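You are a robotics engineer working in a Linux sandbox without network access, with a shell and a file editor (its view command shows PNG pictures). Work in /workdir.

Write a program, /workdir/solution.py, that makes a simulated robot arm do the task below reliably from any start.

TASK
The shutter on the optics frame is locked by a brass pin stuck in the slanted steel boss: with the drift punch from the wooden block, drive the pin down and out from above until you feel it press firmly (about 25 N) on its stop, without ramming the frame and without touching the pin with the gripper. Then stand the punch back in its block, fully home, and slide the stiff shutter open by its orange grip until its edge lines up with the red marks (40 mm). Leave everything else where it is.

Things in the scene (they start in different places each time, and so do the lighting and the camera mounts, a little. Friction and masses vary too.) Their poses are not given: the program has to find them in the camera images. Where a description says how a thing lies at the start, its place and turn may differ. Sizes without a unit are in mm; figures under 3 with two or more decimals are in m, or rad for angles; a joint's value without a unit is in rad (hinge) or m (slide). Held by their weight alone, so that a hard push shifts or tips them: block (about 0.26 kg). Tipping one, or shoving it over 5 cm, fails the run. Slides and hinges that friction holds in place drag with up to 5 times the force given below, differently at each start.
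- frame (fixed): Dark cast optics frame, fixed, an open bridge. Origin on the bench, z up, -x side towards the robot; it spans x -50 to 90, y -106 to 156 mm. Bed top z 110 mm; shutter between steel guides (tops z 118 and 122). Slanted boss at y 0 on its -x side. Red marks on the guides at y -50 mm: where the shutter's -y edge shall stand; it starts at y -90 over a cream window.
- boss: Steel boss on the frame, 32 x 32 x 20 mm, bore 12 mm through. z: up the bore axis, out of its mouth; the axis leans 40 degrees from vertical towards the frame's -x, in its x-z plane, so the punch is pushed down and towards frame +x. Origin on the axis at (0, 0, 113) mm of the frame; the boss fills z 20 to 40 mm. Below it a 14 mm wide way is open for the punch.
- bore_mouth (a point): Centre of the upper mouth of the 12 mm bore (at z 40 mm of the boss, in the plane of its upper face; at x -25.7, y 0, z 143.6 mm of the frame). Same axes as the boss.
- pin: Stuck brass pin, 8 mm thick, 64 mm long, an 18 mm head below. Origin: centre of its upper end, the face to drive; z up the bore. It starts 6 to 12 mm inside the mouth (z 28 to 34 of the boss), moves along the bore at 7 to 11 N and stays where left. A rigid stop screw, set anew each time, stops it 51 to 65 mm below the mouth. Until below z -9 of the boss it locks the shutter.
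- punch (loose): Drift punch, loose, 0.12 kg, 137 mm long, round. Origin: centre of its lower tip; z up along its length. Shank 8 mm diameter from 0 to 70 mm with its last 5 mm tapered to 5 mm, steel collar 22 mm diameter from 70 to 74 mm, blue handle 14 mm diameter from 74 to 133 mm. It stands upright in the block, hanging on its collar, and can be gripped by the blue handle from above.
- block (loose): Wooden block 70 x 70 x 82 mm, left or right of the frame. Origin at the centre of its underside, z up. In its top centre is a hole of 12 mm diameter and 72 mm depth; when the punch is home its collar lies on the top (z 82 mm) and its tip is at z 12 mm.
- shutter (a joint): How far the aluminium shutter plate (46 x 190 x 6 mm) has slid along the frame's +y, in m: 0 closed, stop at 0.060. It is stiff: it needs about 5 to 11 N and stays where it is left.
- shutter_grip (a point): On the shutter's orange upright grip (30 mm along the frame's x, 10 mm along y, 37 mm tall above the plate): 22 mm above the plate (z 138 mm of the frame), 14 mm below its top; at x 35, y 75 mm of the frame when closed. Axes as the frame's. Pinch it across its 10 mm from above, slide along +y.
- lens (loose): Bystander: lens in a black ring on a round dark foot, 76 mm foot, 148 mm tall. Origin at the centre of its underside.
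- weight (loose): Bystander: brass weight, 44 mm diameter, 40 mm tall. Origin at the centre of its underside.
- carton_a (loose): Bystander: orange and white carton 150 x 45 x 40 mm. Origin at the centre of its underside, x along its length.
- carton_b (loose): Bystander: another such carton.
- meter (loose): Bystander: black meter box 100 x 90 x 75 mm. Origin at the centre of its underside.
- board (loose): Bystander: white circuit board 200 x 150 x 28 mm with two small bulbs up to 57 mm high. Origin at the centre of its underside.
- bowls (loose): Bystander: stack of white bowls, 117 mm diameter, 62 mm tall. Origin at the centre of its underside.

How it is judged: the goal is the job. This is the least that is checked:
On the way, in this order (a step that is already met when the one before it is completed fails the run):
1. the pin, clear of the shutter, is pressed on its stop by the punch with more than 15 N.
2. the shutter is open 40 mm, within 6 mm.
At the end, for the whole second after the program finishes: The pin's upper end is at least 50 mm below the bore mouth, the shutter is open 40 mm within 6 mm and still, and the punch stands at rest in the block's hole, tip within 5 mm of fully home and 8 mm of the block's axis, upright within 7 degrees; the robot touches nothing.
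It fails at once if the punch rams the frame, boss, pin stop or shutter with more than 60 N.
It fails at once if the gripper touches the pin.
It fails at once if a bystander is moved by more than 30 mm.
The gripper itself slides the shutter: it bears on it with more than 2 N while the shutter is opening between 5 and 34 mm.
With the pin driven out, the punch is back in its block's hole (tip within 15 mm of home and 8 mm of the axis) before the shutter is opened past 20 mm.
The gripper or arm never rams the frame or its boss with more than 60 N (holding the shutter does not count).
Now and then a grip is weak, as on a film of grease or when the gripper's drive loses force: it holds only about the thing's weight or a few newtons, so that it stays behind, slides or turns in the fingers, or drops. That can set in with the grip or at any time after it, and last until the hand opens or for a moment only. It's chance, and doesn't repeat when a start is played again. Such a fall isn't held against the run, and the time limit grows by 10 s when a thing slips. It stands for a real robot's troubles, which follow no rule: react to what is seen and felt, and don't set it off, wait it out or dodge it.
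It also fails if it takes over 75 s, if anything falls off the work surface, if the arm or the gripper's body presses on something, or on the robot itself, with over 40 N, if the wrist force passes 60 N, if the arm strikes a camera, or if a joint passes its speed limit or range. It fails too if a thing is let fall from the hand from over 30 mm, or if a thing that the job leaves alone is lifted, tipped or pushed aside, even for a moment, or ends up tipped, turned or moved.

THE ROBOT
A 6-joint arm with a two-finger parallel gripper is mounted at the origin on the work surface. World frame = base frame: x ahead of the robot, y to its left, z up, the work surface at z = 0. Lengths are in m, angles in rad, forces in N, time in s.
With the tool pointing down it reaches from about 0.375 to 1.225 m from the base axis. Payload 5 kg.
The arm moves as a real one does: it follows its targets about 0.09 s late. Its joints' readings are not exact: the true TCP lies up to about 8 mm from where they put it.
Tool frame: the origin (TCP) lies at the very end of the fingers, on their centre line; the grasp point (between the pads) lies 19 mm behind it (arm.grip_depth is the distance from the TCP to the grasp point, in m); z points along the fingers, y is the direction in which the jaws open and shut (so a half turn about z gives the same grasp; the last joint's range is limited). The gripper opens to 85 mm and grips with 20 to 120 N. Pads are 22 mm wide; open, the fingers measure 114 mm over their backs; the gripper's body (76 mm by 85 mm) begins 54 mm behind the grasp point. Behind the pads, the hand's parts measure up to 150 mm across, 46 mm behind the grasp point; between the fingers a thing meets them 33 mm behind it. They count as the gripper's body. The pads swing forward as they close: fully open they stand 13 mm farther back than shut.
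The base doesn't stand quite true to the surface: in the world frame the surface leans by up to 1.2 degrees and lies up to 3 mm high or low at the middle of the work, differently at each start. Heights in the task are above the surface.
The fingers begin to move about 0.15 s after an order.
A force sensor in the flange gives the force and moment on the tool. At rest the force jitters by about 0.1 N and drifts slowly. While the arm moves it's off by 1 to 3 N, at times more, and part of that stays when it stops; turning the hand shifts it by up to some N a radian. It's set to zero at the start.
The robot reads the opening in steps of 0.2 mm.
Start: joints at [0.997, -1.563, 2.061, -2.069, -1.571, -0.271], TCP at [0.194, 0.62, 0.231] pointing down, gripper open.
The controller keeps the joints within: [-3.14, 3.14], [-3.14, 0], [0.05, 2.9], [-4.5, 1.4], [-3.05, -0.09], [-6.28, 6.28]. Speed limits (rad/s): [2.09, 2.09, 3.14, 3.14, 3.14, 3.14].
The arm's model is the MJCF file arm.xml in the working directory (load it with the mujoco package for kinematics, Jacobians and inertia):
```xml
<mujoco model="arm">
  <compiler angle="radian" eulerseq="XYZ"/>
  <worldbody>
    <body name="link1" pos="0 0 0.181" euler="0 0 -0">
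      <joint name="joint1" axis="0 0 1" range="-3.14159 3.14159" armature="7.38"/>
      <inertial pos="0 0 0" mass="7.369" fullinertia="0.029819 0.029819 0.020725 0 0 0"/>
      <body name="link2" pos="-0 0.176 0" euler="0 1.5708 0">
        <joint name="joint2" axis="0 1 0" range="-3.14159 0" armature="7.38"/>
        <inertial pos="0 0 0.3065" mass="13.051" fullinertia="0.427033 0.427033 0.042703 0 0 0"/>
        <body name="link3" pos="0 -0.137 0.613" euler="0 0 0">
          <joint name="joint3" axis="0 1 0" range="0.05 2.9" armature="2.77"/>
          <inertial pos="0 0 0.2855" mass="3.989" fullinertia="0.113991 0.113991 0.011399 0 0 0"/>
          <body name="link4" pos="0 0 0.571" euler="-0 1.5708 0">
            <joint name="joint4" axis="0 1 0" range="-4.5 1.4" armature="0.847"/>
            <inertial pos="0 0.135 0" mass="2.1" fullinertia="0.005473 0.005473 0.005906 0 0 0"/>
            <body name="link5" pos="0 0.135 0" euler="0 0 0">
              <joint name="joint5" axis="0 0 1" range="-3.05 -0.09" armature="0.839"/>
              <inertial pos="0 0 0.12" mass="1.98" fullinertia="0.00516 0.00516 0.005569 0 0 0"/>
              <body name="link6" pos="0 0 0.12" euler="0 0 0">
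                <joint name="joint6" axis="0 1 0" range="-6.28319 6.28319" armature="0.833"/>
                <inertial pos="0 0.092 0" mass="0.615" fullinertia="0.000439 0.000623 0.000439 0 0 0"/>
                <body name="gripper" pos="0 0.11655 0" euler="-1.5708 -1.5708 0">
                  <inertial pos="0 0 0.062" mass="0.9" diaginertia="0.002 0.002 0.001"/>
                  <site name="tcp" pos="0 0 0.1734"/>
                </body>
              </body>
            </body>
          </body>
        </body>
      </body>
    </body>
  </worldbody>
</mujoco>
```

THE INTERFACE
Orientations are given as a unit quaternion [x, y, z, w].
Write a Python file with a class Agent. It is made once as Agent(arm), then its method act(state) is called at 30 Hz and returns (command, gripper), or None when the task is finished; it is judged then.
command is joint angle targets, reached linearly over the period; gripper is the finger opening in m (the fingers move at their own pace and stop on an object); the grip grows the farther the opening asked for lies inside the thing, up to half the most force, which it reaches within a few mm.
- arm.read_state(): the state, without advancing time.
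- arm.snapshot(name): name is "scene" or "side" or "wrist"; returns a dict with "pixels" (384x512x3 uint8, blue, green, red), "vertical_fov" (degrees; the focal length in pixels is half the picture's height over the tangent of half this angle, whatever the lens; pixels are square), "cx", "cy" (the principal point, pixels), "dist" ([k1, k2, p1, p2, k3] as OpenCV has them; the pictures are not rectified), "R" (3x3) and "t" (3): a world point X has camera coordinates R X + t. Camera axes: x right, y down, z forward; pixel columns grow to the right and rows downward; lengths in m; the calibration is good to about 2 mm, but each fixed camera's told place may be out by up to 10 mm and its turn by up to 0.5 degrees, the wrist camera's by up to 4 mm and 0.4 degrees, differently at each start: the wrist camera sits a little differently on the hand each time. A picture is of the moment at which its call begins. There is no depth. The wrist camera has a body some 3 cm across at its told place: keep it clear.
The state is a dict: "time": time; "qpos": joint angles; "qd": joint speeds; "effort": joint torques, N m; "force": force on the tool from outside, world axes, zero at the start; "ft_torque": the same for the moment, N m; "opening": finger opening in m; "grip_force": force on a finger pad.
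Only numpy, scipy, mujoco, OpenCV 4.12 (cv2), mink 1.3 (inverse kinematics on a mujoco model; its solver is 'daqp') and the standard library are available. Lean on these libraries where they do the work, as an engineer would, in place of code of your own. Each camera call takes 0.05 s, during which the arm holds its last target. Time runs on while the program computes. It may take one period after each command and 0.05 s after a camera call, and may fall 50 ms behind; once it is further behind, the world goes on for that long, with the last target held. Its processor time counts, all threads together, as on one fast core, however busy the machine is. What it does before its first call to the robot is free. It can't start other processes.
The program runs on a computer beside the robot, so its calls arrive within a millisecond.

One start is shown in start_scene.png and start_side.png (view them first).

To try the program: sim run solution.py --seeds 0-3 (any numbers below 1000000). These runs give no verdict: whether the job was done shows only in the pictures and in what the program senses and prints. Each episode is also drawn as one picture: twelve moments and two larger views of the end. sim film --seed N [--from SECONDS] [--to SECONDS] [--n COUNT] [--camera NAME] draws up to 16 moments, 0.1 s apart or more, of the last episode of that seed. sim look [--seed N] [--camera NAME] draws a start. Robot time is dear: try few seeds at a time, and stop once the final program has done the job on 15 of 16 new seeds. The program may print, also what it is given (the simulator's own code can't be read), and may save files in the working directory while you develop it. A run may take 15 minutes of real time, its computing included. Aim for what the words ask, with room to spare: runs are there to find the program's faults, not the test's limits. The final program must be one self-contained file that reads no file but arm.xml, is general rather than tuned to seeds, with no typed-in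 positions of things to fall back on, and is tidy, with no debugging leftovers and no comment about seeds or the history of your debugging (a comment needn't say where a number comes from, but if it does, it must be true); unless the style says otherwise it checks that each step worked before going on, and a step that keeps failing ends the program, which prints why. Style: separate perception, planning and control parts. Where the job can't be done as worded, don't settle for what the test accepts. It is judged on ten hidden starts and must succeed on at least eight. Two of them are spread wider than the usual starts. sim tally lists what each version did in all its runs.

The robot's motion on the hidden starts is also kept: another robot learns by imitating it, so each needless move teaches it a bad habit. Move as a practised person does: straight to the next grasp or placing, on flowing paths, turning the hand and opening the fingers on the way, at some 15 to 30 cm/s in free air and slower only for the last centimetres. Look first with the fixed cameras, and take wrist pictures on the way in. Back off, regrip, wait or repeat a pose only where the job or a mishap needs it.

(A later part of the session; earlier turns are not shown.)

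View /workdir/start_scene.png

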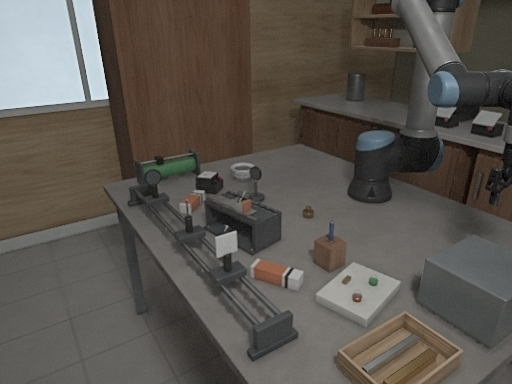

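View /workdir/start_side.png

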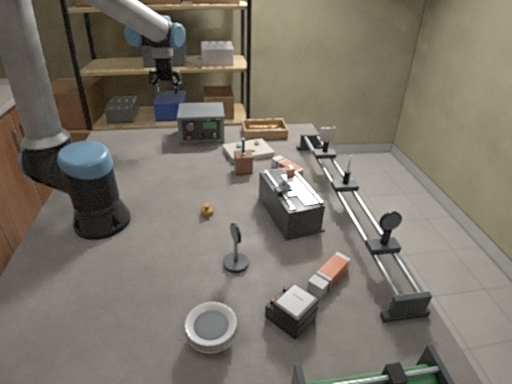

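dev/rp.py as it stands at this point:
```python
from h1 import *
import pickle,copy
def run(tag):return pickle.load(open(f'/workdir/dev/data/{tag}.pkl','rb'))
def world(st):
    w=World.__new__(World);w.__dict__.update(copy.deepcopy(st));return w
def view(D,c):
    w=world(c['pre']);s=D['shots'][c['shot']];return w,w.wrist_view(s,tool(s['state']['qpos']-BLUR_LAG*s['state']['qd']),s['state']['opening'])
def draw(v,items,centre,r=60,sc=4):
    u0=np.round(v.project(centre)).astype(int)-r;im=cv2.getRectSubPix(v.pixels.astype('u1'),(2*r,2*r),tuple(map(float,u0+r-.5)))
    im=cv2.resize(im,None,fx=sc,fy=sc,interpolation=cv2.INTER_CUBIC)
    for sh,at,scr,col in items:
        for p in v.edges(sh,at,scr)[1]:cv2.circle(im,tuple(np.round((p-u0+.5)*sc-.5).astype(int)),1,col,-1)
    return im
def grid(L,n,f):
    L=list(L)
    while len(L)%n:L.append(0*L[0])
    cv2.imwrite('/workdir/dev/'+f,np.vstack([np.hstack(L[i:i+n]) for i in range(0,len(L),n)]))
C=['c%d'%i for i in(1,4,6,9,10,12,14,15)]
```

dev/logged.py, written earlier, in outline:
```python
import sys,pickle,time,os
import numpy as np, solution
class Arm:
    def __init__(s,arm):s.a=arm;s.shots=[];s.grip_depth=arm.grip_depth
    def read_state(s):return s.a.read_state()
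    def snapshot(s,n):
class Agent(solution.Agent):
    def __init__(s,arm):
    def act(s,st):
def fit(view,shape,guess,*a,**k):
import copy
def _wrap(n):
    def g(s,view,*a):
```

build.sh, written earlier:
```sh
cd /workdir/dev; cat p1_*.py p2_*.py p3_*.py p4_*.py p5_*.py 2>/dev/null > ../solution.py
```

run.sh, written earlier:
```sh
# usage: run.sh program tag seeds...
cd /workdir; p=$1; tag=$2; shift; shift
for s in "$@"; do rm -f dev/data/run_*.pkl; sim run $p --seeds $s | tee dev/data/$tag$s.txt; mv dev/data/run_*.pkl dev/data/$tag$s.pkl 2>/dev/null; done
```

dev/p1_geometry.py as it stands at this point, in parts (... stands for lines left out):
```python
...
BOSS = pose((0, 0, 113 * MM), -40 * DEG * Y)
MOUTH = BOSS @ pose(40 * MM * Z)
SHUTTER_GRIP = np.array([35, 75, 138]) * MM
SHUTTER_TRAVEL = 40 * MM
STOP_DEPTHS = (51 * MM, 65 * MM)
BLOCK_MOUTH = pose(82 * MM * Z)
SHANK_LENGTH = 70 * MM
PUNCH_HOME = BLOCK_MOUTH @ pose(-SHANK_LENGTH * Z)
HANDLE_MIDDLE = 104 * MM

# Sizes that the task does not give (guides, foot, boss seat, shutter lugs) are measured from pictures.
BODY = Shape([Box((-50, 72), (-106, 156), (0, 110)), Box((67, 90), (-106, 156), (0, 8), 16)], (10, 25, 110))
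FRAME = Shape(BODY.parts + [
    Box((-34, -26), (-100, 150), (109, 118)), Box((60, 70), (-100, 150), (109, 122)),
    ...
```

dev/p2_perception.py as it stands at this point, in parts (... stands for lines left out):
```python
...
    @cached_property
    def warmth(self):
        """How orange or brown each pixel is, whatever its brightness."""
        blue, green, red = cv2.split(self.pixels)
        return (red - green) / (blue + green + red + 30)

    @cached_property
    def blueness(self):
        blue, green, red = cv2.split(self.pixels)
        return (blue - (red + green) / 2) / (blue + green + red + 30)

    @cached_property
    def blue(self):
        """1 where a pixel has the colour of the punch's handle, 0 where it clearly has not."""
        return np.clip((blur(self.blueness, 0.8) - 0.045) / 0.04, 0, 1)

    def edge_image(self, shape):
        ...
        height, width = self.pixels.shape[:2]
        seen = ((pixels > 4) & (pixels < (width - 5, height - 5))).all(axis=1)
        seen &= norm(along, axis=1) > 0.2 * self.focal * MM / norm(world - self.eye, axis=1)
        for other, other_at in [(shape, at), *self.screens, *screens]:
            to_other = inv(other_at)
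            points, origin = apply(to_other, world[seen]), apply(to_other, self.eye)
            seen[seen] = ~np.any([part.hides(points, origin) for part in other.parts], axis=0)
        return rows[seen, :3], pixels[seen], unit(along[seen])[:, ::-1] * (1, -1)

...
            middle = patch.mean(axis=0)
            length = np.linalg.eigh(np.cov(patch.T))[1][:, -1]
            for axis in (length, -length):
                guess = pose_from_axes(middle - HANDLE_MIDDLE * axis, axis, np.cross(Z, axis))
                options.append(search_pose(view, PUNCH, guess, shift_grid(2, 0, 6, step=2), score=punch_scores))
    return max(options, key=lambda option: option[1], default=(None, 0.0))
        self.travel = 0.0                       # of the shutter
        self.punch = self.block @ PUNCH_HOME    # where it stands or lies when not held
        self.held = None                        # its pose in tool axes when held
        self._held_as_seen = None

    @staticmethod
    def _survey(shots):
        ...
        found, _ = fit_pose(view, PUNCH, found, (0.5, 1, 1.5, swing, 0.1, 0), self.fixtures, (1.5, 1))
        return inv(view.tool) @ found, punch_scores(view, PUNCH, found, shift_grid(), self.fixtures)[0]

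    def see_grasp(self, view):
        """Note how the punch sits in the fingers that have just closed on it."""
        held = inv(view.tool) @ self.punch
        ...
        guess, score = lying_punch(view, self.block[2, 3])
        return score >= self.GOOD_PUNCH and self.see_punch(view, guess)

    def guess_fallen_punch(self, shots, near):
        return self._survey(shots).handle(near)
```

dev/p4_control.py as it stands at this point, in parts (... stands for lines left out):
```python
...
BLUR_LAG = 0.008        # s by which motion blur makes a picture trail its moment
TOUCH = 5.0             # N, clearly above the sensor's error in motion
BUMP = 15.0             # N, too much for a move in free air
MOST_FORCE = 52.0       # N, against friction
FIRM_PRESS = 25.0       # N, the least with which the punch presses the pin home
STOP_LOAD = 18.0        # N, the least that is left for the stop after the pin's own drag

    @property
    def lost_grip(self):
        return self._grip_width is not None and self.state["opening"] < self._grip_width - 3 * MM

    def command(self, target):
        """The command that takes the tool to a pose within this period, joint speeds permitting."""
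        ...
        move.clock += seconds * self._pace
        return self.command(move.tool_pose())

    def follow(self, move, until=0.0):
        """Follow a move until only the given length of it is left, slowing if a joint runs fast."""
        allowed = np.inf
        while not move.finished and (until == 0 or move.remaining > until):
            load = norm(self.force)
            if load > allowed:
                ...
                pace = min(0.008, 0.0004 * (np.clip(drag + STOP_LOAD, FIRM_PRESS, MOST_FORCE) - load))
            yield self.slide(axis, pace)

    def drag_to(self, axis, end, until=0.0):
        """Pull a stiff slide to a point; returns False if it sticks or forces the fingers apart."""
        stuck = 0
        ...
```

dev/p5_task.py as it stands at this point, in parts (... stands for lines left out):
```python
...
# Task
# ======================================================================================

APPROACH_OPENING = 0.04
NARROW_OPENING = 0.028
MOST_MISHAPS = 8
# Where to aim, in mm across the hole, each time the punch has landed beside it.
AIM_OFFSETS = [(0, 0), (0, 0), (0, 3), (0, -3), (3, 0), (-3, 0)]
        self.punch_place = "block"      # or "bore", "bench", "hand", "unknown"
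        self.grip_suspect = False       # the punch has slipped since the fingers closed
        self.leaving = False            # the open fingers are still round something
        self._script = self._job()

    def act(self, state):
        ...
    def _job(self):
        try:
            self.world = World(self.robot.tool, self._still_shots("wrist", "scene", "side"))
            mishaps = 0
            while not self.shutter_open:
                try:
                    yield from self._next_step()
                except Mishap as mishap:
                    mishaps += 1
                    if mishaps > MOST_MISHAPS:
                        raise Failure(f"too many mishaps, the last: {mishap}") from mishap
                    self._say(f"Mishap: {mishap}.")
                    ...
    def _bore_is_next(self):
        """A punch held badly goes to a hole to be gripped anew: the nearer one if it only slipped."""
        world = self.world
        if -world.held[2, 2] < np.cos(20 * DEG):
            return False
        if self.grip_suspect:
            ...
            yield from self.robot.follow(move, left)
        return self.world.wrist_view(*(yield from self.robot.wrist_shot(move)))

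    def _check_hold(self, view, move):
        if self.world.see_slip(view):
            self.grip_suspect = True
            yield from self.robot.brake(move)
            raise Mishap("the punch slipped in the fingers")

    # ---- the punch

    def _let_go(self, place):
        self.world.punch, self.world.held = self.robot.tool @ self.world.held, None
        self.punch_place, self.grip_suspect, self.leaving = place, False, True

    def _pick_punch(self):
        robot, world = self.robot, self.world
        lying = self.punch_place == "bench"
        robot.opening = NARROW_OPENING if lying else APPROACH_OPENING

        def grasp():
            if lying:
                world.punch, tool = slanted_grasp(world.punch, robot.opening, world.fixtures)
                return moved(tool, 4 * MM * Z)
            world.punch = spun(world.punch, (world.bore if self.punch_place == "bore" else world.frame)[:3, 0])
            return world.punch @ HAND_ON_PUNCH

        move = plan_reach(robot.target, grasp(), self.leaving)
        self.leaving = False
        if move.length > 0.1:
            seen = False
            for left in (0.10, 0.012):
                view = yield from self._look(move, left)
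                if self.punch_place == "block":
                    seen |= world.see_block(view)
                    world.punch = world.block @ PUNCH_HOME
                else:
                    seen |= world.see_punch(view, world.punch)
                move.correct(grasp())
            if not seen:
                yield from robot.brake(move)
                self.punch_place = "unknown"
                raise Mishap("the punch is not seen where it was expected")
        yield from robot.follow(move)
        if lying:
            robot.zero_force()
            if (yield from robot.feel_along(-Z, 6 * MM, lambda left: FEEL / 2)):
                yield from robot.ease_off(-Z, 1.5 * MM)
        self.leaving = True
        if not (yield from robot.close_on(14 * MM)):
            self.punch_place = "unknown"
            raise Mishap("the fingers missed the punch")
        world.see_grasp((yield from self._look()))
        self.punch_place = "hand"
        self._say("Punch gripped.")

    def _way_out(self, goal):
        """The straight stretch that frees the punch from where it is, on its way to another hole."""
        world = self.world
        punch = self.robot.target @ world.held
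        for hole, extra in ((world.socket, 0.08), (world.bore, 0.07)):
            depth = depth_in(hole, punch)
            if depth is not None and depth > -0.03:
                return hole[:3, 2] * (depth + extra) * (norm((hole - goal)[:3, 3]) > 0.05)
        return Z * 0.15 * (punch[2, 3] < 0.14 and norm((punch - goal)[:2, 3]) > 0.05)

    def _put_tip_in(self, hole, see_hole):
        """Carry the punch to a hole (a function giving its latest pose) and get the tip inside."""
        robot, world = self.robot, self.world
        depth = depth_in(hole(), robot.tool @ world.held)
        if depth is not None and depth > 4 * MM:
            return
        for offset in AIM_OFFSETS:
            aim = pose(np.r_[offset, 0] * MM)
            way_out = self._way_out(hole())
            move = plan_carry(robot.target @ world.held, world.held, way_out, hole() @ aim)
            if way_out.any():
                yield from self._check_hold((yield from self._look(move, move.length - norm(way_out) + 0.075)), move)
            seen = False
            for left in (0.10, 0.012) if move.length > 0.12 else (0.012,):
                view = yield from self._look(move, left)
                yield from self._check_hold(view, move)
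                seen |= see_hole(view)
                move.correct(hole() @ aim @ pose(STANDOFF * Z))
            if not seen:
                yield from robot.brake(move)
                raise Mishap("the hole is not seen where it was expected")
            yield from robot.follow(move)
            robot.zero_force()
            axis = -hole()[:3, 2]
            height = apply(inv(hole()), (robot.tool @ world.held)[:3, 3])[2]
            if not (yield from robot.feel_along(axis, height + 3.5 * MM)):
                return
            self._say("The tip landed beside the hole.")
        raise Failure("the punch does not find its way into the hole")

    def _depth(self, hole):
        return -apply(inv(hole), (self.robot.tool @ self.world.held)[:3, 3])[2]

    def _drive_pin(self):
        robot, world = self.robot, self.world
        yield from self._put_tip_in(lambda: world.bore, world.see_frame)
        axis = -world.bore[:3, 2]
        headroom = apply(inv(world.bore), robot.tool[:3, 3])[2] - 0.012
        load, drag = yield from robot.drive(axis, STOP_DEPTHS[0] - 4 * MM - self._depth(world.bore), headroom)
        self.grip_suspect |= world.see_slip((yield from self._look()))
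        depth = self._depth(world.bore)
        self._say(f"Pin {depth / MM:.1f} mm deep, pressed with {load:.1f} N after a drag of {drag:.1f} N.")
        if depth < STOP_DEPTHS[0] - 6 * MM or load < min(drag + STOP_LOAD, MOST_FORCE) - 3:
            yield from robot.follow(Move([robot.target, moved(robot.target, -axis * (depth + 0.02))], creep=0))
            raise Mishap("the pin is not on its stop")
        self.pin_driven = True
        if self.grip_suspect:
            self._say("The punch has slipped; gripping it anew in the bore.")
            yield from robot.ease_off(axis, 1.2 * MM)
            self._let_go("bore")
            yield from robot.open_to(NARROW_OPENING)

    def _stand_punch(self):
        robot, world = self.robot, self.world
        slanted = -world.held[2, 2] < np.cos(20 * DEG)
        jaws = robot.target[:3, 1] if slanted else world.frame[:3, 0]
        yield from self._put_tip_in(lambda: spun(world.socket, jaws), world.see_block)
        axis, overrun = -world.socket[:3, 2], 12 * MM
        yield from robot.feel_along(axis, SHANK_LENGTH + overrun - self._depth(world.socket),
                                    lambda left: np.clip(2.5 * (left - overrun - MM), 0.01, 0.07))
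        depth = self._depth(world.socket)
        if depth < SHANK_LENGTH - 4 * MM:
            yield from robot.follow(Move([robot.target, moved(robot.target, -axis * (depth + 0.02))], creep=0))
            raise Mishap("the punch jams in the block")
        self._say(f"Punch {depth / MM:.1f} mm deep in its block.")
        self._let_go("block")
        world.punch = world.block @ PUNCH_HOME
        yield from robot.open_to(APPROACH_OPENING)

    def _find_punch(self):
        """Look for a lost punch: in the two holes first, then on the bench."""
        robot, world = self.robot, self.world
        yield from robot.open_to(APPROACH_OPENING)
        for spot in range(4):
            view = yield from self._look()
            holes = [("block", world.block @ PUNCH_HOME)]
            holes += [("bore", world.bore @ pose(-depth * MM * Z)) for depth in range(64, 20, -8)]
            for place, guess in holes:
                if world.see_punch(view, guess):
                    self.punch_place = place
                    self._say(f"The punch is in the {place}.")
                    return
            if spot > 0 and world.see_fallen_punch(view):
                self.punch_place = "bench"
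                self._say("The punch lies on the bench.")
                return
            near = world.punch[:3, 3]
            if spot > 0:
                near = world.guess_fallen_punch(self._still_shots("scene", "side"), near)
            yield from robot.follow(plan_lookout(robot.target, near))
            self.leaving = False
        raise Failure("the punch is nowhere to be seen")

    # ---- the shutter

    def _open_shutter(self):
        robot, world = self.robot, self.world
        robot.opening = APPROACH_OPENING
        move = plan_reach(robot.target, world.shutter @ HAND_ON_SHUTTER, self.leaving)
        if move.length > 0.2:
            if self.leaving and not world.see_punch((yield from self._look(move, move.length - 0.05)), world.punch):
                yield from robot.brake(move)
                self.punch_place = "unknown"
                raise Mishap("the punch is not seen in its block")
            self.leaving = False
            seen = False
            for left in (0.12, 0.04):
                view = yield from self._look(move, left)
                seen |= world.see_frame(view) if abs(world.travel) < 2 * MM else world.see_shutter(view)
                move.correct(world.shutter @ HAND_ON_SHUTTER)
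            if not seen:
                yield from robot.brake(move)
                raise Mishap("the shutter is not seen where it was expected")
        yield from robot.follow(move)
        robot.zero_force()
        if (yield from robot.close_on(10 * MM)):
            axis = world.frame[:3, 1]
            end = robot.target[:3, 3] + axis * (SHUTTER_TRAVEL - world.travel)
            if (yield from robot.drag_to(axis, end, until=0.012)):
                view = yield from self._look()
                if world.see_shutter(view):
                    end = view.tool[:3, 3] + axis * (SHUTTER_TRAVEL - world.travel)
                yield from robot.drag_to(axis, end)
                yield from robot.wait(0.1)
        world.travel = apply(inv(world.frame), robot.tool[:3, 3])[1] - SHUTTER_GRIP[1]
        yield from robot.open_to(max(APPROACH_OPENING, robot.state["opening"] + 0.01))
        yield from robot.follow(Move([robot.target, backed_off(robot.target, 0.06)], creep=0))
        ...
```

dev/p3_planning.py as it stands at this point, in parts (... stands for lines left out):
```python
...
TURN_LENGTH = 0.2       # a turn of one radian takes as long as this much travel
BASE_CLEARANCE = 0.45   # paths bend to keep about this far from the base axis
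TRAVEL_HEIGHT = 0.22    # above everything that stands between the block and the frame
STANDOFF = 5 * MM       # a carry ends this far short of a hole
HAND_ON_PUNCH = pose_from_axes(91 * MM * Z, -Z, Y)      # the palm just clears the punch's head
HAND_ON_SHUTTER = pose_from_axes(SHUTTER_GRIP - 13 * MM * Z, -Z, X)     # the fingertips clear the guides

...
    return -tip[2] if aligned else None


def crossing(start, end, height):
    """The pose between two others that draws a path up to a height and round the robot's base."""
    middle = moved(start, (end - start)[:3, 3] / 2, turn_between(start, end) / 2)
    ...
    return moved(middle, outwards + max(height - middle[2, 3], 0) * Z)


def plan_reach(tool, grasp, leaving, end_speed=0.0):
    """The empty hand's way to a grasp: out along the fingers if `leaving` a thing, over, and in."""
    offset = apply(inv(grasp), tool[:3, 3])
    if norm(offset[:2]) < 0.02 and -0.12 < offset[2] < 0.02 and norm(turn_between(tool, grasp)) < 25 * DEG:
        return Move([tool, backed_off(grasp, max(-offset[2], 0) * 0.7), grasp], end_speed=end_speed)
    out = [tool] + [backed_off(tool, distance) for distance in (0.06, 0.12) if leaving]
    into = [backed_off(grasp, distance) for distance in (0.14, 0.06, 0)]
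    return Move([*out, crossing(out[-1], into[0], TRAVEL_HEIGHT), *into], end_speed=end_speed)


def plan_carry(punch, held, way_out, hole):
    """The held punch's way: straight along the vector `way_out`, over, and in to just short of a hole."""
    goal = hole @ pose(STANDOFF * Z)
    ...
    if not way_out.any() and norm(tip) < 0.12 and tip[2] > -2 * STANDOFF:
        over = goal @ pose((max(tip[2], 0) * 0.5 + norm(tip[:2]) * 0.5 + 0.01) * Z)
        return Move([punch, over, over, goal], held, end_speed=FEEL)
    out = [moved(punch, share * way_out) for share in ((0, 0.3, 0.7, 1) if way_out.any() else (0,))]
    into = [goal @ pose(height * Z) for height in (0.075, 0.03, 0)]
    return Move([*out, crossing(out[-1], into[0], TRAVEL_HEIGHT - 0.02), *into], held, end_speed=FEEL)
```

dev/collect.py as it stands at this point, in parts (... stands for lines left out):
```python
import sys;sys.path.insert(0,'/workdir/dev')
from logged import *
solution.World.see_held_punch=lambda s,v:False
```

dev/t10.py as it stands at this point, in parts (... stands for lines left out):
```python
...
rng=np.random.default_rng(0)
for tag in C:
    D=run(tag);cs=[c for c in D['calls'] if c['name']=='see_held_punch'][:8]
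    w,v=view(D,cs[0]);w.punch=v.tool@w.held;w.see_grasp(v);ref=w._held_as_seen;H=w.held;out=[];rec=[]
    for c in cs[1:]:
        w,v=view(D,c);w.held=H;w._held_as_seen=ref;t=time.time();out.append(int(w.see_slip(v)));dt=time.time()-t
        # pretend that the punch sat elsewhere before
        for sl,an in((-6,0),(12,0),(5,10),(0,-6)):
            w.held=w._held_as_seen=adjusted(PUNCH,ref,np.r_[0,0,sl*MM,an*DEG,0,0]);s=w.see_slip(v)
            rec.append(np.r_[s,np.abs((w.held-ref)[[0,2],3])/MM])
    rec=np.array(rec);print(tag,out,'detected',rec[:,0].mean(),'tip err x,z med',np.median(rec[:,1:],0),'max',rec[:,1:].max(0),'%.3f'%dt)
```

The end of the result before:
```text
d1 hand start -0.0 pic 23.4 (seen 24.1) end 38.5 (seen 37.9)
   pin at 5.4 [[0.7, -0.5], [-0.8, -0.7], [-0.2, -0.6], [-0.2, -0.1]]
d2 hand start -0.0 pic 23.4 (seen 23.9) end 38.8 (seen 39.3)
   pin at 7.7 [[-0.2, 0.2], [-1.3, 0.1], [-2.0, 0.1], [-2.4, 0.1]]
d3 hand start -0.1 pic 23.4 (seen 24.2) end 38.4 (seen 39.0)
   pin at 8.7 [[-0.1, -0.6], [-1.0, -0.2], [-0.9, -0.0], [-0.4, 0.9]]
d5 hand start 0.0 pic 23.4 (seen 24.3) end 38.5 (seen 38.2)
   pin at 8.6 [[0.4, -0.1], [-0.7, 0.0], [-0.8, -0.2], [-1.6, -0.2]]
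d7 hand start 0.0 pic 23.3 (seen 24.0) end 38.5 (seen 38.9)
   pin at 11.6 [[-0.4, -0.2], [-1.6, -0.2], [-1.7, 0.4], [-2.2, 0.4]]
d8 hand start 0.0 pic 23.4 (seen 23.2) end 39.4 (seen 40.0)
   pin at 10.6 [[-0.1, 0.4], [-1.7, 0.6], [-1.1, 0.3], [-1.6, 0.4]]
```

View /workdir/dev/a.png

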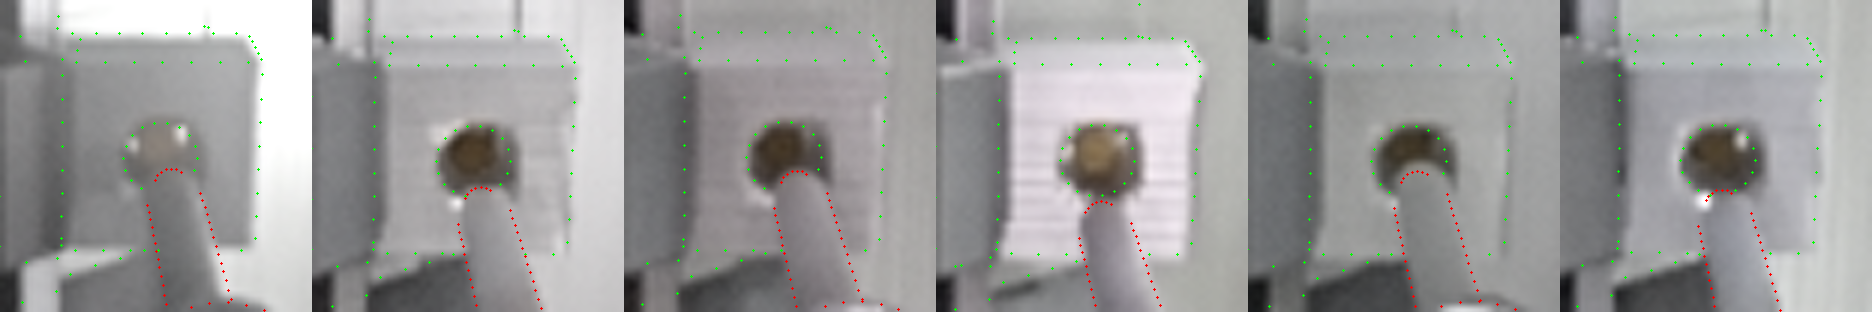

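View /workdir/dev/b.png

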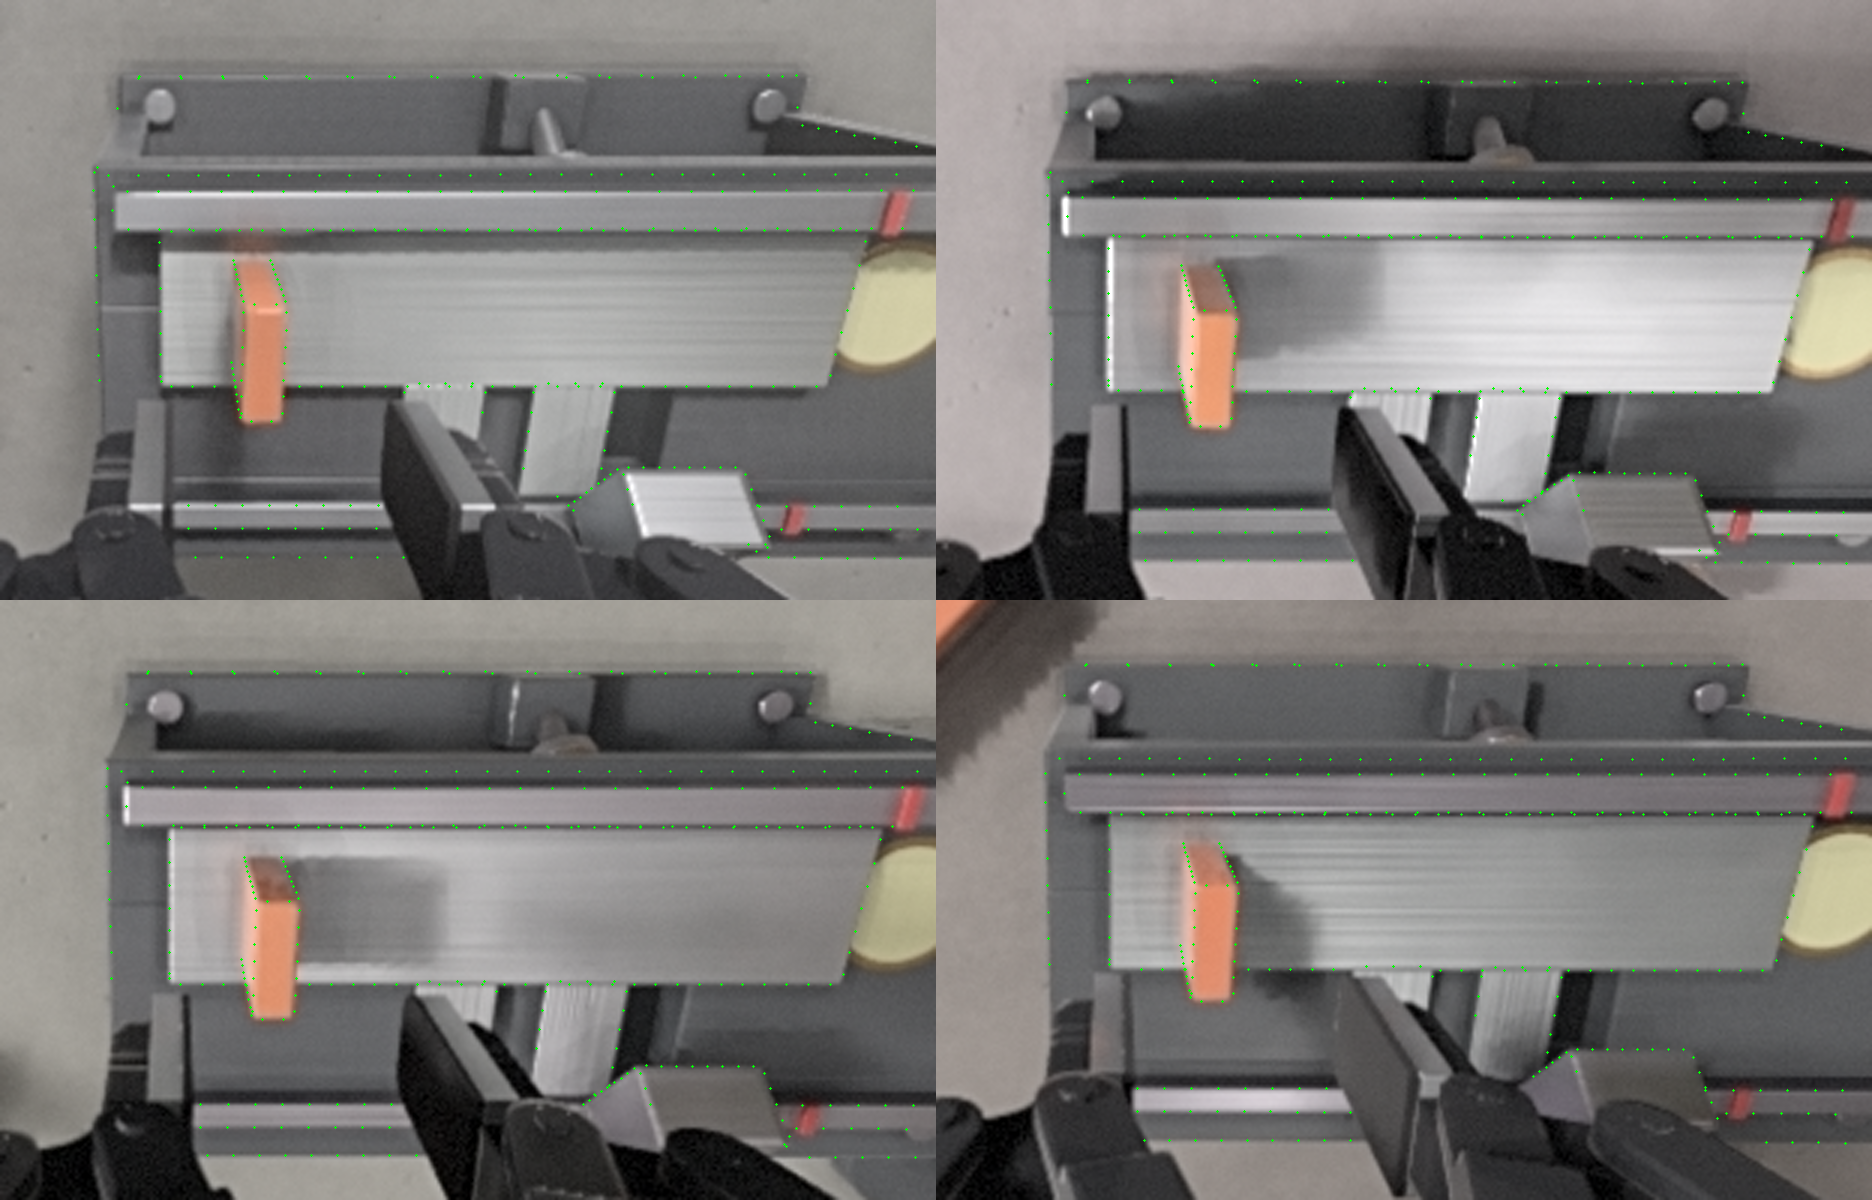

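```bash
cd /workdir/dev; python - <<'E'
def sub(s,a,b):
    assert a in s,a
    return s.replace(a,b)
s=open('p1_geometry.py').read()
s=sub(s,"Box((-50, 72)","Box((-50, 73)")
open('p1_geometry.py','w').write(s)

s=open('p2_perception.py').read()
s=sub(s,"return (blue - (red + green) / 2) / (blue + green + red + 30)","return (blue - (red + green) / 2) / (blue + green + red + 30)")
s=sub(s,'''        return np.clip((blur(self.blueness, 0.8) - 0.045) / 0.04, 0, 1)''','''        blue, green, red = cv2.split(self.pixels)
        return np.clip((blur((blue - green) / (blue + green + red + 30), 0.8) - 0.03) / 0.035, 0, 1)''')
s=sub(s,'''        for other, other_at in [(shape, at), *self.screens, *screens]:
            to_other = inv(other_at)
            points, origin = apply(to_other, world[seen]), apply(to_other, self.eye)
''','''        lifted = world + 3 * MM * unit(self.eye - world)        # a thing may rest on a screen
        for other, other_at in [(shape, at), *self.screens, *screens]:
            to_other = inv(other_at)
            points, origin = apply(to_other, (world if other is shape else lifted)[seen]), apply(to_other, self.eye)
''')
a=s.index('    def see_grasp');b=s.index('    def guess_fallen_punch')
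s=s[:a]+'''    def see_grasp(self, view, exact):
        """Note how the punch sits in the fingers that have just closed on it.

        If it stood `exact`ly where it was thought to, that says more than a picture of the held punch.
        """
        held = inv(view.tool) @ self.punch
        along = unit(held[:3, 2] * (1, 0, 1))       # the pads centre the punch and line it up
        self.held = pose_from_axes(apply(held, HANDLE_MIDDLE * Z) * (1, 0, 1) - HANDLE_MIDDLE * along, along, Y)
        shifts, angles = (shift_grid(0, 2, 8, step=1), [0]) if exact else (shift_grid(0, 6, 8, step=1), (-3, 0, 3))
        self._held_as_seen, _ = self._fit_held(view, self.held, shifts, angles)
        self.held_exact = exact and norm((self._held_as_seen - self.held)[:3, 3]) < 3.5 * MM
        if not self.held_exact:
            self.held = self._held_as_seen

    def see_slip(self, view):
        """Whether the punch has moved in the fingers; keeps its pose there up to date."""
        before = self._held_as_seen
        kept, kept_score = self._fit_held(view, before, shift_grid(0, 1, 1, step=1), [0])
        rough, _ = search_pose(view, PUNCH, view.tool @ before @ pose(-12 * MM * Z), shift_grid(0, 6, 32, step=2),
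                               np.outer(range(-35, 36, 5), DEG * X), score=punch_scores)
        found, score = self._fit_held(view, inv(view.tool) @ rough, shift_grid(0, 2, 5, step=1), (-2, 0, 2))
        marks = np.outer([0, 74, 137] if self.held_exact else [74, 137], Z) * MM
        pixels = [view.project(apply(view.tool @ at, marks)) for at in (before, found)]
        slipped = score > kept_score + 0.08 and norm(pixels[1] - pixels[0], axis=1).max() > 6.5
        if slipped or not self.held_exact:
            self.held = self._held_as_seen = found if score > kept_score + 0.02 else kept
            self.held_exact = False
        return slipped

    def _find_punch(self, view, guesses, shifts, turns):
        found, score = max((search_pose(view, PUNCH, guess, shifts, turns, self.fixtures, punch_scores)
                            for guess in guesses), key=lambda option: option[1])
        return found if score >= self.GOOD_PUNCH else None

    def see_punch_in_block(self, view):
        home = self.block @ PUNCH_HOME
        if self._find_punch(view, [home], shift_grid(6, 6, 3, step=1.5), [(0, 0, 0)]) is None:
            return False
        self.punch = home
        return True

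    def see_punch_in_bore(self, view):
        """A punch left in the bore sags in it; it is noted as on the axis, where the fingers will lift it."""
        guesses = [self.bore @ pose(-2 * MM * X, -sag * DEG * Y) @ pose(-depth * MM * Z)
                   for depth in (58, 44, 30) for sag in (0, 4, 8, 12)]
        found = self._find_punch(view, guesses, shift_grid(3, 3, 8, step=1.5), [(0, 0, 0)])
        if found is None:
            return False
        self.punch = self.bore @ pose(apply(inv(self.bore), found[:3, 3])[2] * Z)
        return True

    def see_punch_lying(self, view):
        """Find the fallen punch, at whatever height it has come to lie."""
        guess, score = lying_punch(view, self.block[2, 3])
        if score < self.GOOD_PUNCH:
            return False
        turns = [np.array([pitch, yaw, 0]) * DEG for pitch in (-6, 0, 6) for yaw in (-2, 0, 2)]
        found, _ = search_pose(view, PUNCH, guess, shift_grid(2, 6, 4, step=1), turns, score=punch_scores)
        self.punch, _ = fit_pose(view, PUNCH, found, (2, 4, 2, 2, 2, 0), reaches=(2, 1.2, 1))
        return True

'''+s[b:]
s=sub(s,"        self._held_as_seen = None\n","        self.held_exact = False\n        self._held_as_seen = None\n")
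s=sub(s,"guess = pose_from_axes(middle - HANDLE_MIDDLE * axis, axis, np.cross(Z, axis))","axis = unit(axis - LYING_PITCH * Z)\n                guess = pose_from_axes(middle - HANDLE_MIDDLE * axis, axis, np.cross(Z, axis))")
open('p2_perception.py','w').write(s)
s=open('p1_geometry.py').read()
s=sub(s,"HANDLE_MIDDLE = 104 * MM\n","HANDLE_MIDDLE = 104 * MM\nLYING_PITCH = 4 * DEG       # a lying punch rests on its collar and its head\n")
open('p1_geometry.py','w').write(s)

s=open('p4_control.py').read()
s=sub(s,"self._grip_width - 3 * MM\n",'''self._grip_width - 2 * MM

    @property
    def weak_grip(self):
        return self._grip_width is not None and self.state["grip_force"] < WEAK_GRIP
''')
s=sub(s,"MOST_FORCE = ","WEAK_GRIP = 35.0        # N on a pad; a sound grip gives about 60\nMOST_FORCE = ")
s=sub(s,'''    def follow(self, move, until=0.0):
        """Follow a move until only the given length of it is left, slowing if a joint runs fast."""''','''    def follow(self, move, until=0.0, unless=lambda: False):
        """Follow a move until only the given length of it is left, slowing if a joint runs fast."""''')
s=sub(s,"move.remaining > until):","move.remaining > until) and not unless():")
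a=s.index('    def drag_to');s=s[:a]+'''    def drag_to(self, axis, end, until=0.3 * MM):
        """Pull a stiff slide until the tool is near a point; False if it sticks or forces the fingers apart."""
        stuck = 0
        while abs(left := (end - self.tool[:3, 3]) @ axis) > until:
            if stuck > 20 or self.state["opening"] > self._grip_width + 6 * MM:
                return False
            self._drag_pace = min(0.05, self._drag_pace + 0.12 * PERIOD, 0.001 + 5 * abs(left),
                                  0.0015 * (MOST_FORCE + 3 - norm(self.force)))
            stuck = stuck + 1 if self._drag_pace < 0.001 else 0
            yield self.slide(axis * np.sign(left), self._drag_pace)
        return True


'''
open('p4_control.py','w').write(s)

s=open('p5_task.py').read()
a=s.index('    def _check_hold');b=s.index('    # ---- the shutter')
s=s[:a]+'''    def _check_hold(self, view, move):
        if self.world.see_slip(view):
            self.grip_suspect = True
            yield from self.robot.brake(move)
            raise Mishap("the punch slipped in the fingers")

    # ---- the punch

    def _let_go(self, place):
        self.world.punch, self.world.held = self.robot.tool @ self.world.held, None
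        self.punch_place, self.grip_suspect, self.leaving = place, False, True

    def _see_loose_punch(self, view):
        world = self.world
        if self.punch_place == "block":
            seen = world.see_block(view)
            world.punch = world.block @ PUNCH_HOME
            return seen
        return world.see_punch_in_bore(view) if self.punch_place == "bore" else world.see_punch_lying(view)

    def _punch_grasp(self):
        world = self.world
        if self.punch_place == "bench":
            world.punch, tool = slanted_grasp(world.punch, self.robot.opening, world.fixtures)
            return moved(tool, 5 * MM * Z)
        world.punch = spun(world.punch, world.frame[:3, 0])
        return world.punch @ HAND_ON_PUNCH

    def _pick_punch(self):
        robot, world = self.robot, self.world
        robot.opening = OPENINGS[self.punch_place]
        move = plan_reach(robot.target, self._punch_grasp(), self.leaving)
        self.leaving = False
        looks = [left for left in (0.10, 0.012) if move.length > left + 0.02]
        seen = not looks
        for left in looks:
            seen |= self._see_loose_punch((yield from self._look(move, left)))
            move.correct(self._punch_grasp())
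        if not seen:
            yield from robot.brake(move)
            self.punch_place, self.leaving = "unknown", True
            raise Mishap("the punch is not seen where it was expected")
        yield from robot.follow(move)
        if self.punch_place == "bench":
            robot.zero_force()
            if (yield from robot.feel_along(-Z, 9 * MM, lambda left: FEEL / 2)):
                yield from robot.ease_off(-Z, 1.5 * MM)
        self.leaving = True
        if not (yield from robot.close_on(HANDLE_WIDTH)):
            self.punch_place = "unknown"
            raise Mishap("the fingers missed the punch")
        world.see_grasp((yield from self._look()), exact=self.mishaps == 0)
        self.punch_place = "hand"
        self._say("Punch gripped.")

    def _leave_hole(self, move, way_out):
        """Draw the punch out, making sure that it is well held before it leaves the hole's guidance."""
        robot = self.robot
        yield from robot.follow(move, move.length - norm(way_out) + 0.075, unless=lambda: robot.weak_grip)
        if robot.weak_grip and not self.grip_suspect:
            yield from robot.brake(move)
            if not robot.lost_grip:
                self.grip_suspect = True
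                self.world.see_slip((yield from self._look()))
            raise Mishap("the grip went weak")
        yield from self._check_hold((yield from self._look(move, np.inf)), move)

    def _put_tip_in(self, hole, see_hole):
        """Carry the punch to a hole (a function giving its latest pose) and get the tip inside."""
        robot, world = self.robot, self.world
        if (depth_in(hole(), robot.tool @ world.held) or 0) > 4 * MM:
            return
        for offset in AIM_OFFSETS:
            aim = pose(np.r_[offset, 0] * MM)
            held = world.held
            punch = robot.target @ held
            way_out = plan_way_out(punch, hole(), world.socket, world.bore)
            standoff = pose((5 if world.held_exact else 9) * MM * Z)
            move = plan_carry(punch, held, way_out, hole() @ aim @ standoff)
            if way_out.any():
                yield from self._leave_hole(move, way_out)
            seen = False
            for left in (0.10, 0.012) if move.length > 0.12 else (0.012,):
                view = yield from self._look(move, left)
                yield from self._check_hold(view, move)
                seen |= see_hole(view)
                move.correct(hole() @ aim @ standoff @ inv(world.held) @ held)
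            if not seen:
                yield from robot.brake(move)
                raise Mishap("the hole is not seen where it was expected")
            yield from robot.follow(move)
            robot.zero_force()
            if not (yield from robot.feel_along(-hole()[:3, 2], 3.5 * MM - self._depth(hole()))):
                return
            self._say("The tip landed beside the hole.")
            world.held_exact = False
        raise Failure("the punch does not find its way into the hole")

    def _depth(self, hole):
        return -apply(inv(hole), (self.robot.tool @ self.world.held)[:3, 3])[2]

    def _withdraw(self, hole):
        start = self.robot.target
        yield from self.robot.follow(Move([start, moved(start, hole[:3, 2] * (self._depth(hole) + 0.015))], creep=0))

    def _drive_pin(self):
        robot, world = self.robot, self.world
        yield from self._put_tip_in(lambda: world.bore, world.see_frame)
        axis = -world.bore[:3, 2]
        free_run = STOP_DEPTHS[0] - (4 if world.held_exact else 10) * MM - self._depth(world.bore)
        headroom = apply(inv(world.bore), robot.tool[:3, 3])[2] - 5 * MM
        load, drag = yield from robot.drive(axis, free_run, headroom)
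        self.grip_suspect |= world.see_slip((yield from self._look())) or robot.weak_grip
        depth = self._depth(world.bore)
        self._say(f"Pin {depth / MM:.1f} mm deep, pressed with {load:.1f} N after a drag of {drag:.1f} N.")
        if depth < STOP_DEPTHS[0] - 6 * MM or load < min(drag + STOP_LOAD, MOST_FORCE) - 4:
            yield from self._withdraw(world.bore)
            raise Mishap("the pin is not on its stop")
        self.pin_driven = True
        if self.grip_suspect:
            yield from robot.ease_off(axis, 1.2 * MM)
            self._let_go("bore")
            yield from robot.open_to(OPENINGS["bore"])
            raise Mishap("the grip is not to be trusted for the way back")

    def _stand_punch(self):
        robot, world = self.robot, self.world
        jaws = robot.target[:3, 1] if is_slanted(world.held) else world.frame[:3, 0]
        yield from self._put_tip_in(lambda: spun(world.socket, jaws), world.see_block)
        overrun, fastest = 12 * MM, 0.07 if world.held_exact and not self.grip_suspect else 0.025
        yield from robot.feel_along(-world.socket[:3, 2], SHANK_LENGTH + overrun - self._depth(world.socket),
                                    lambda left: np.clip(2.5 * (left - overrun - MM), 0.01, fastest))
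        if self._depth(world.socket) < SHANK_LENGTH - 5 * MM:
            self.grip_suspect |= world.see_slip((yield from self._look()))
        depth = self._depth(world.socket)
        if depth < SHANK_LENGTH - 8 * MM:
            yield from self._withdraw(world.socket)
            raise Mishap("the punch jams in the block")
        self._say(f"Punch {depth / MM:.1f} mm deep in its block.")
        self._let_go("block")
        world.punch = world.block @ PUNCH_HOME
        yield from robot.open_to(OPENINGS["block"])

    def _find_punch(self):
        """Look for a lost punch: in the two holes first, then on the bench."""
        robot, world = self.robot, self.world
        yield from robot.open_to(OPENINGS["block"])
        lost_at = world.punch[:3, 3]
        for attempt in range(4):
            view = yield from self._look()
            world.see_block(view)
            if world.see_punch_in_block(view):
                self.punch_place = "block"
            elif world.see_punch_in_bore(view):
                self.punch_place = "bore"
            elif attempt > 0 and (yield from self._see_punch_at_rest(view)):
                self.punch_place = "bench"
            else:
                place = world.guess_fallen_punch(self._still_shots("scene", "side"), lost_at) if attempt else lost_at
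                yield from robot.follow(plan_lookout(robot.target, place))
                yield from robot.wait(0.15)
                self.leaving = False
                continue
            self._say(f"Punch found: {self.punch_place}.")
            return
        raise Failure("the punch is nowhere to be seen")

    def _see_punch_at_rest(self, view):
        """Whether the punch is seen lying, watching it for as long as it rolls."""
        before = None
        for _ in range(15):
            if not self.world.see_punch_lying(view):
                return False
            handle = view.project(apply(self.world.punch, HANDLE_MIDDLE * Z))
            if before is not None and norm(handle - before) < 1.5:
                break
            before = handle
            yield from self.robot.wait(0.2)
            view = yield from self._look()
        return True

'''+s[b:]
s=sub(s,"APPROACH_OPENING = 0.04\nNARROW_OPENING = 0.028\n",'OPENINGS = {"block": 0.04, "bore": 0.05, "bench": 0.032, "shutter": 0.04}\n')
s=s.replace("APPROACH_OPENING",'OPENINGS["shutter"]')
s=sub(s,"            mishaps = 0\n","");s=sub(s,"mishaps += 1","self.mishaps += 1");s=sub(s,"if mishaps >","if self.mishaps >")
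s=sub(s,"        self._script =","        self.mishaps = 0\n        self._script =")
s=sub(s,"if -world.held[2, 2] < np.cos(20 * DEG):","if is_slanted(world.held):")
s=sub(s,"not world.see_punch((yield from self._look(move, move.length - 0.05)), world.punch)","not world.see_punch_in_block((yield from self._look(move, move.length - 0.05)))")
s=sub(s,"                yield from robot.wait(0.1)\n","")
s=sub(s,"close_on(10 * MM)","close_on(SHUTTER_GRIP_WIDTH)")
s=sub(s,"until=0.012)","until=0.014)")
open('p5_task.py','w').write(s)
s=open('p1_geometry.py').read()
s=sub(s,"HANDLE_MIDDLE = ","HANDLE_WIDTH = 14 * MM\nHANDLE_MIDDLE = ");s=sub(s,"SHUTTER_TRAVEL = ","SHUTTER_GRIP_WIDTH = 10 * MM\nSHUTTER_TRAVEL = ")
open('p1_geometry.py','w').write(s)

s=open('p3_planning.py').read()
s=sub(s,"STANDOFF = 5 * MM       # a carry ends this far short of a hole\n","")
a=s.index('def plan_carry');b=s.index('    out = [moved(punch')
s=s[:a]+'''def plan_way_out(punch, goal, socket, bore):
    """The straight stretch that frees the punch from where it is, on its way to the hole `goal`."""
    for hole, beyond in ((socket, 0.08), (bore, 0.07)):
        depth = depth_in(hole, punch)
        if depth is not None and depth > -0.03:
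            return hole[:3, 2] * (depth + beyond) if norm((hole - goal)[:3, 3]) > 0.05 else np.zeros(3)
    lying = punch[2, 2] < 0.5
    return Z * max(TRAVEL_HEIGHT - punch[2, 3], 0.1) if lying else np.zeros(3)


def plan_carry(punch, held, way_out, goal):
    """The held punch's way: straight along the vector `way_out`, over, and in along the goal's axis."""
    tip = apply(inv(goal), punch[:3, 3])
    if not way_out.any() and norm(tip) < 0.12 and tip[2] > -0.015:
        over = goal @ pose((max(tip[2], 0) * 0.5 + norm(tip[:2]) * 0.5 + 0.01) * Z)
        return Move([punch, over, over, goal], held, end_speed=FEEL)
'''+s[b:]
s=sub(s,"def crossing(",'''def is_slanted(held):
    return -held[2, 2] < np.cos(20 * DEG)


def crossing(''')
s=s.replace("def plan_reach(tool, grasp, leaving, end_speed=0.0)","def plan_reach(tool, grasp, leaving)").replace(", end_speed=end_speed)",")")
open('p3_planning.py','w').write(s)
E
sh build.sh; sed -i 's/w.see_grasp(v)/w.see_grasp(v,True)/; s/w.held=H;w._held_as_seen=ref;/w.held=H;w._held_as_seen=ref;w.held_exact=True;/; s/;s=w.see_slip(v)/;w.held_exact=True;s=w.see_slip(v)/' t10.py; python t10.py
cat > t13.py <<'E'
from rp import *
for tag in C[1:]+['d%d'%i for i in(1,2,3,5,7,8)]:
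    D=run(tag);c=[c for c in D['calls'] if c['name']=='see_punch'][-1];w,v=view(D,c);sc=lambda v,w:search_pose(v,PUNCH,w.block@PUNCH_HOME,shift_grid(6,6,3,step=1.5),[(0,0,0)],w.fixtures,punch_scores)[1]
    a=sc(v,w);c=[c for c in D['calls'] if c['name']=='see_block'][-2];w,v=view(D,c)
    print(tag,'present %.2f absent %.2f'%(a,sc(v,w)))
E
python t13.py
cat > inject.py <<'E'
# development only: emulate a weak grip by opening the fingers for a moment
import sys,json;sys.path.insert(0,'/workdir/dev')
import logged
class Agent(logged.Agent):
    cfg=json.load(open('/workdir/dev/inject.json'));t0=None;calls=0
    def _say(s,t):
        super()._say(t)
        if s.t0 is None and t.startswith(s.cfg['after']):s.t0=s.robot.state['time']+s.cfg['delay']
    def act(s,st):
        o=super().act(st)
        if o is not None and s.t0 is not None and s.t0<=st['time']<s.t0+s.cfg['dur']:o=(o[0],s.cfg['open'])
        return o
E
echo '{"after":"Punch gripped","delay":1.3,"dur":0.4,"open":0.02}' > inject.json; sh run.sh dev/inject.py i 3
```

```text
c1 [0, 0, 0, 0, 0, 0, 0] detected 1.0 tip err x,z med [0.8 0.4] max [13.4  2.2] 0.054
c4 [0, 0, 0, 0, 0, 0, 0] detected 1.0 tip err x,z med [1.1 0.9] max [3.2 2.7] 0.050
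c6 [0, 0, 0, 0, 0, 0, 0] detected 0.7857142857142857 tip err x,z med [0.8 2.8] max [2.4 6. ] 0.050
c9 [0, 0, 0, 0, 0, 0, 0] detected 0.7857142857142857 tip err x,z med [0.4 1.3] max [1.5 6. ] 0.048
c10 [0, 0, 0, 0, 0, 0, 0] detected 1.0 tip err x,z med [0.4 0.4] max [0.9 1.2] 0.049
c12 [0, 0, 0, 0, 0, 0, 0] detected 1.0 tip err x,z med [0.3 2. ] max [1.3 2.7] 0.057
c14 [0, 0, 0, 0, 0, 0, 0] detected 0.9285714285714286 tip err x,z med [0.5 1.3] max [2.1 6. ] 0.051
c15 [0, 0, 0, 0, 0, 0, 0] detected 0.8928571428571429 tip err x,z med [0.4 0.9] max [1.4 6. ] 0.053
c4 present 1.11 absent 0.33
c6 present 1.12 absent 0.19
c9 present 1.05 absent 0.08
c10 present 1.13 absent 0.42
c12 present 1.01 absent 0.38
c14 present 0.90 absent 0.16
c15 present 1.07 absent 0.20
d1 present 0.67 absent 0.18
d2 present 1.14 absent 0.17
d3 present 1.07 absent 0.16
d5 present 1.08 absent 0.13
d7 present 1.12 absent 0.32
d8 present 1.14 absent 0.17
seed 3: ran (4.87 s, 0.1 s of it while the program computed)
  peaks (forces smoothed over 0.04 s; joint_speed as a share of its limit): {'wrist_N': 3.68, 'joint_speed': 0.26}
  printed:
    Traceback (most recent call last):
      File "/workdir/dev/logged.py", line 15, in act
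        try:o=super().act(st)
              ~~~~~~~~~~~^^^^
      File "/workdir/solution.py", line 1074, in act
        return next(self._script, None)
      File "/workdir/solution.py", line 1084, in _job
        yield from self._next_step()
      File "/workdir/solution.py", line 1177, in _pick_punch
        world.see_grasp((yield from self._look()), exact=self.mishaps == 0)
        ~~~~~~~~~~~~~~~^^^^^^^^^^^^^^^^^^^^^^^^^^^^^^^^^^^^^^^^^^^^^^^^^^^^
    TypeError: _wrap.<locals>.g() got an unexpected keyword argument 'exact'
seed 3 drawn, picture: /workdir/pics/film_38_3.png
1 run
```

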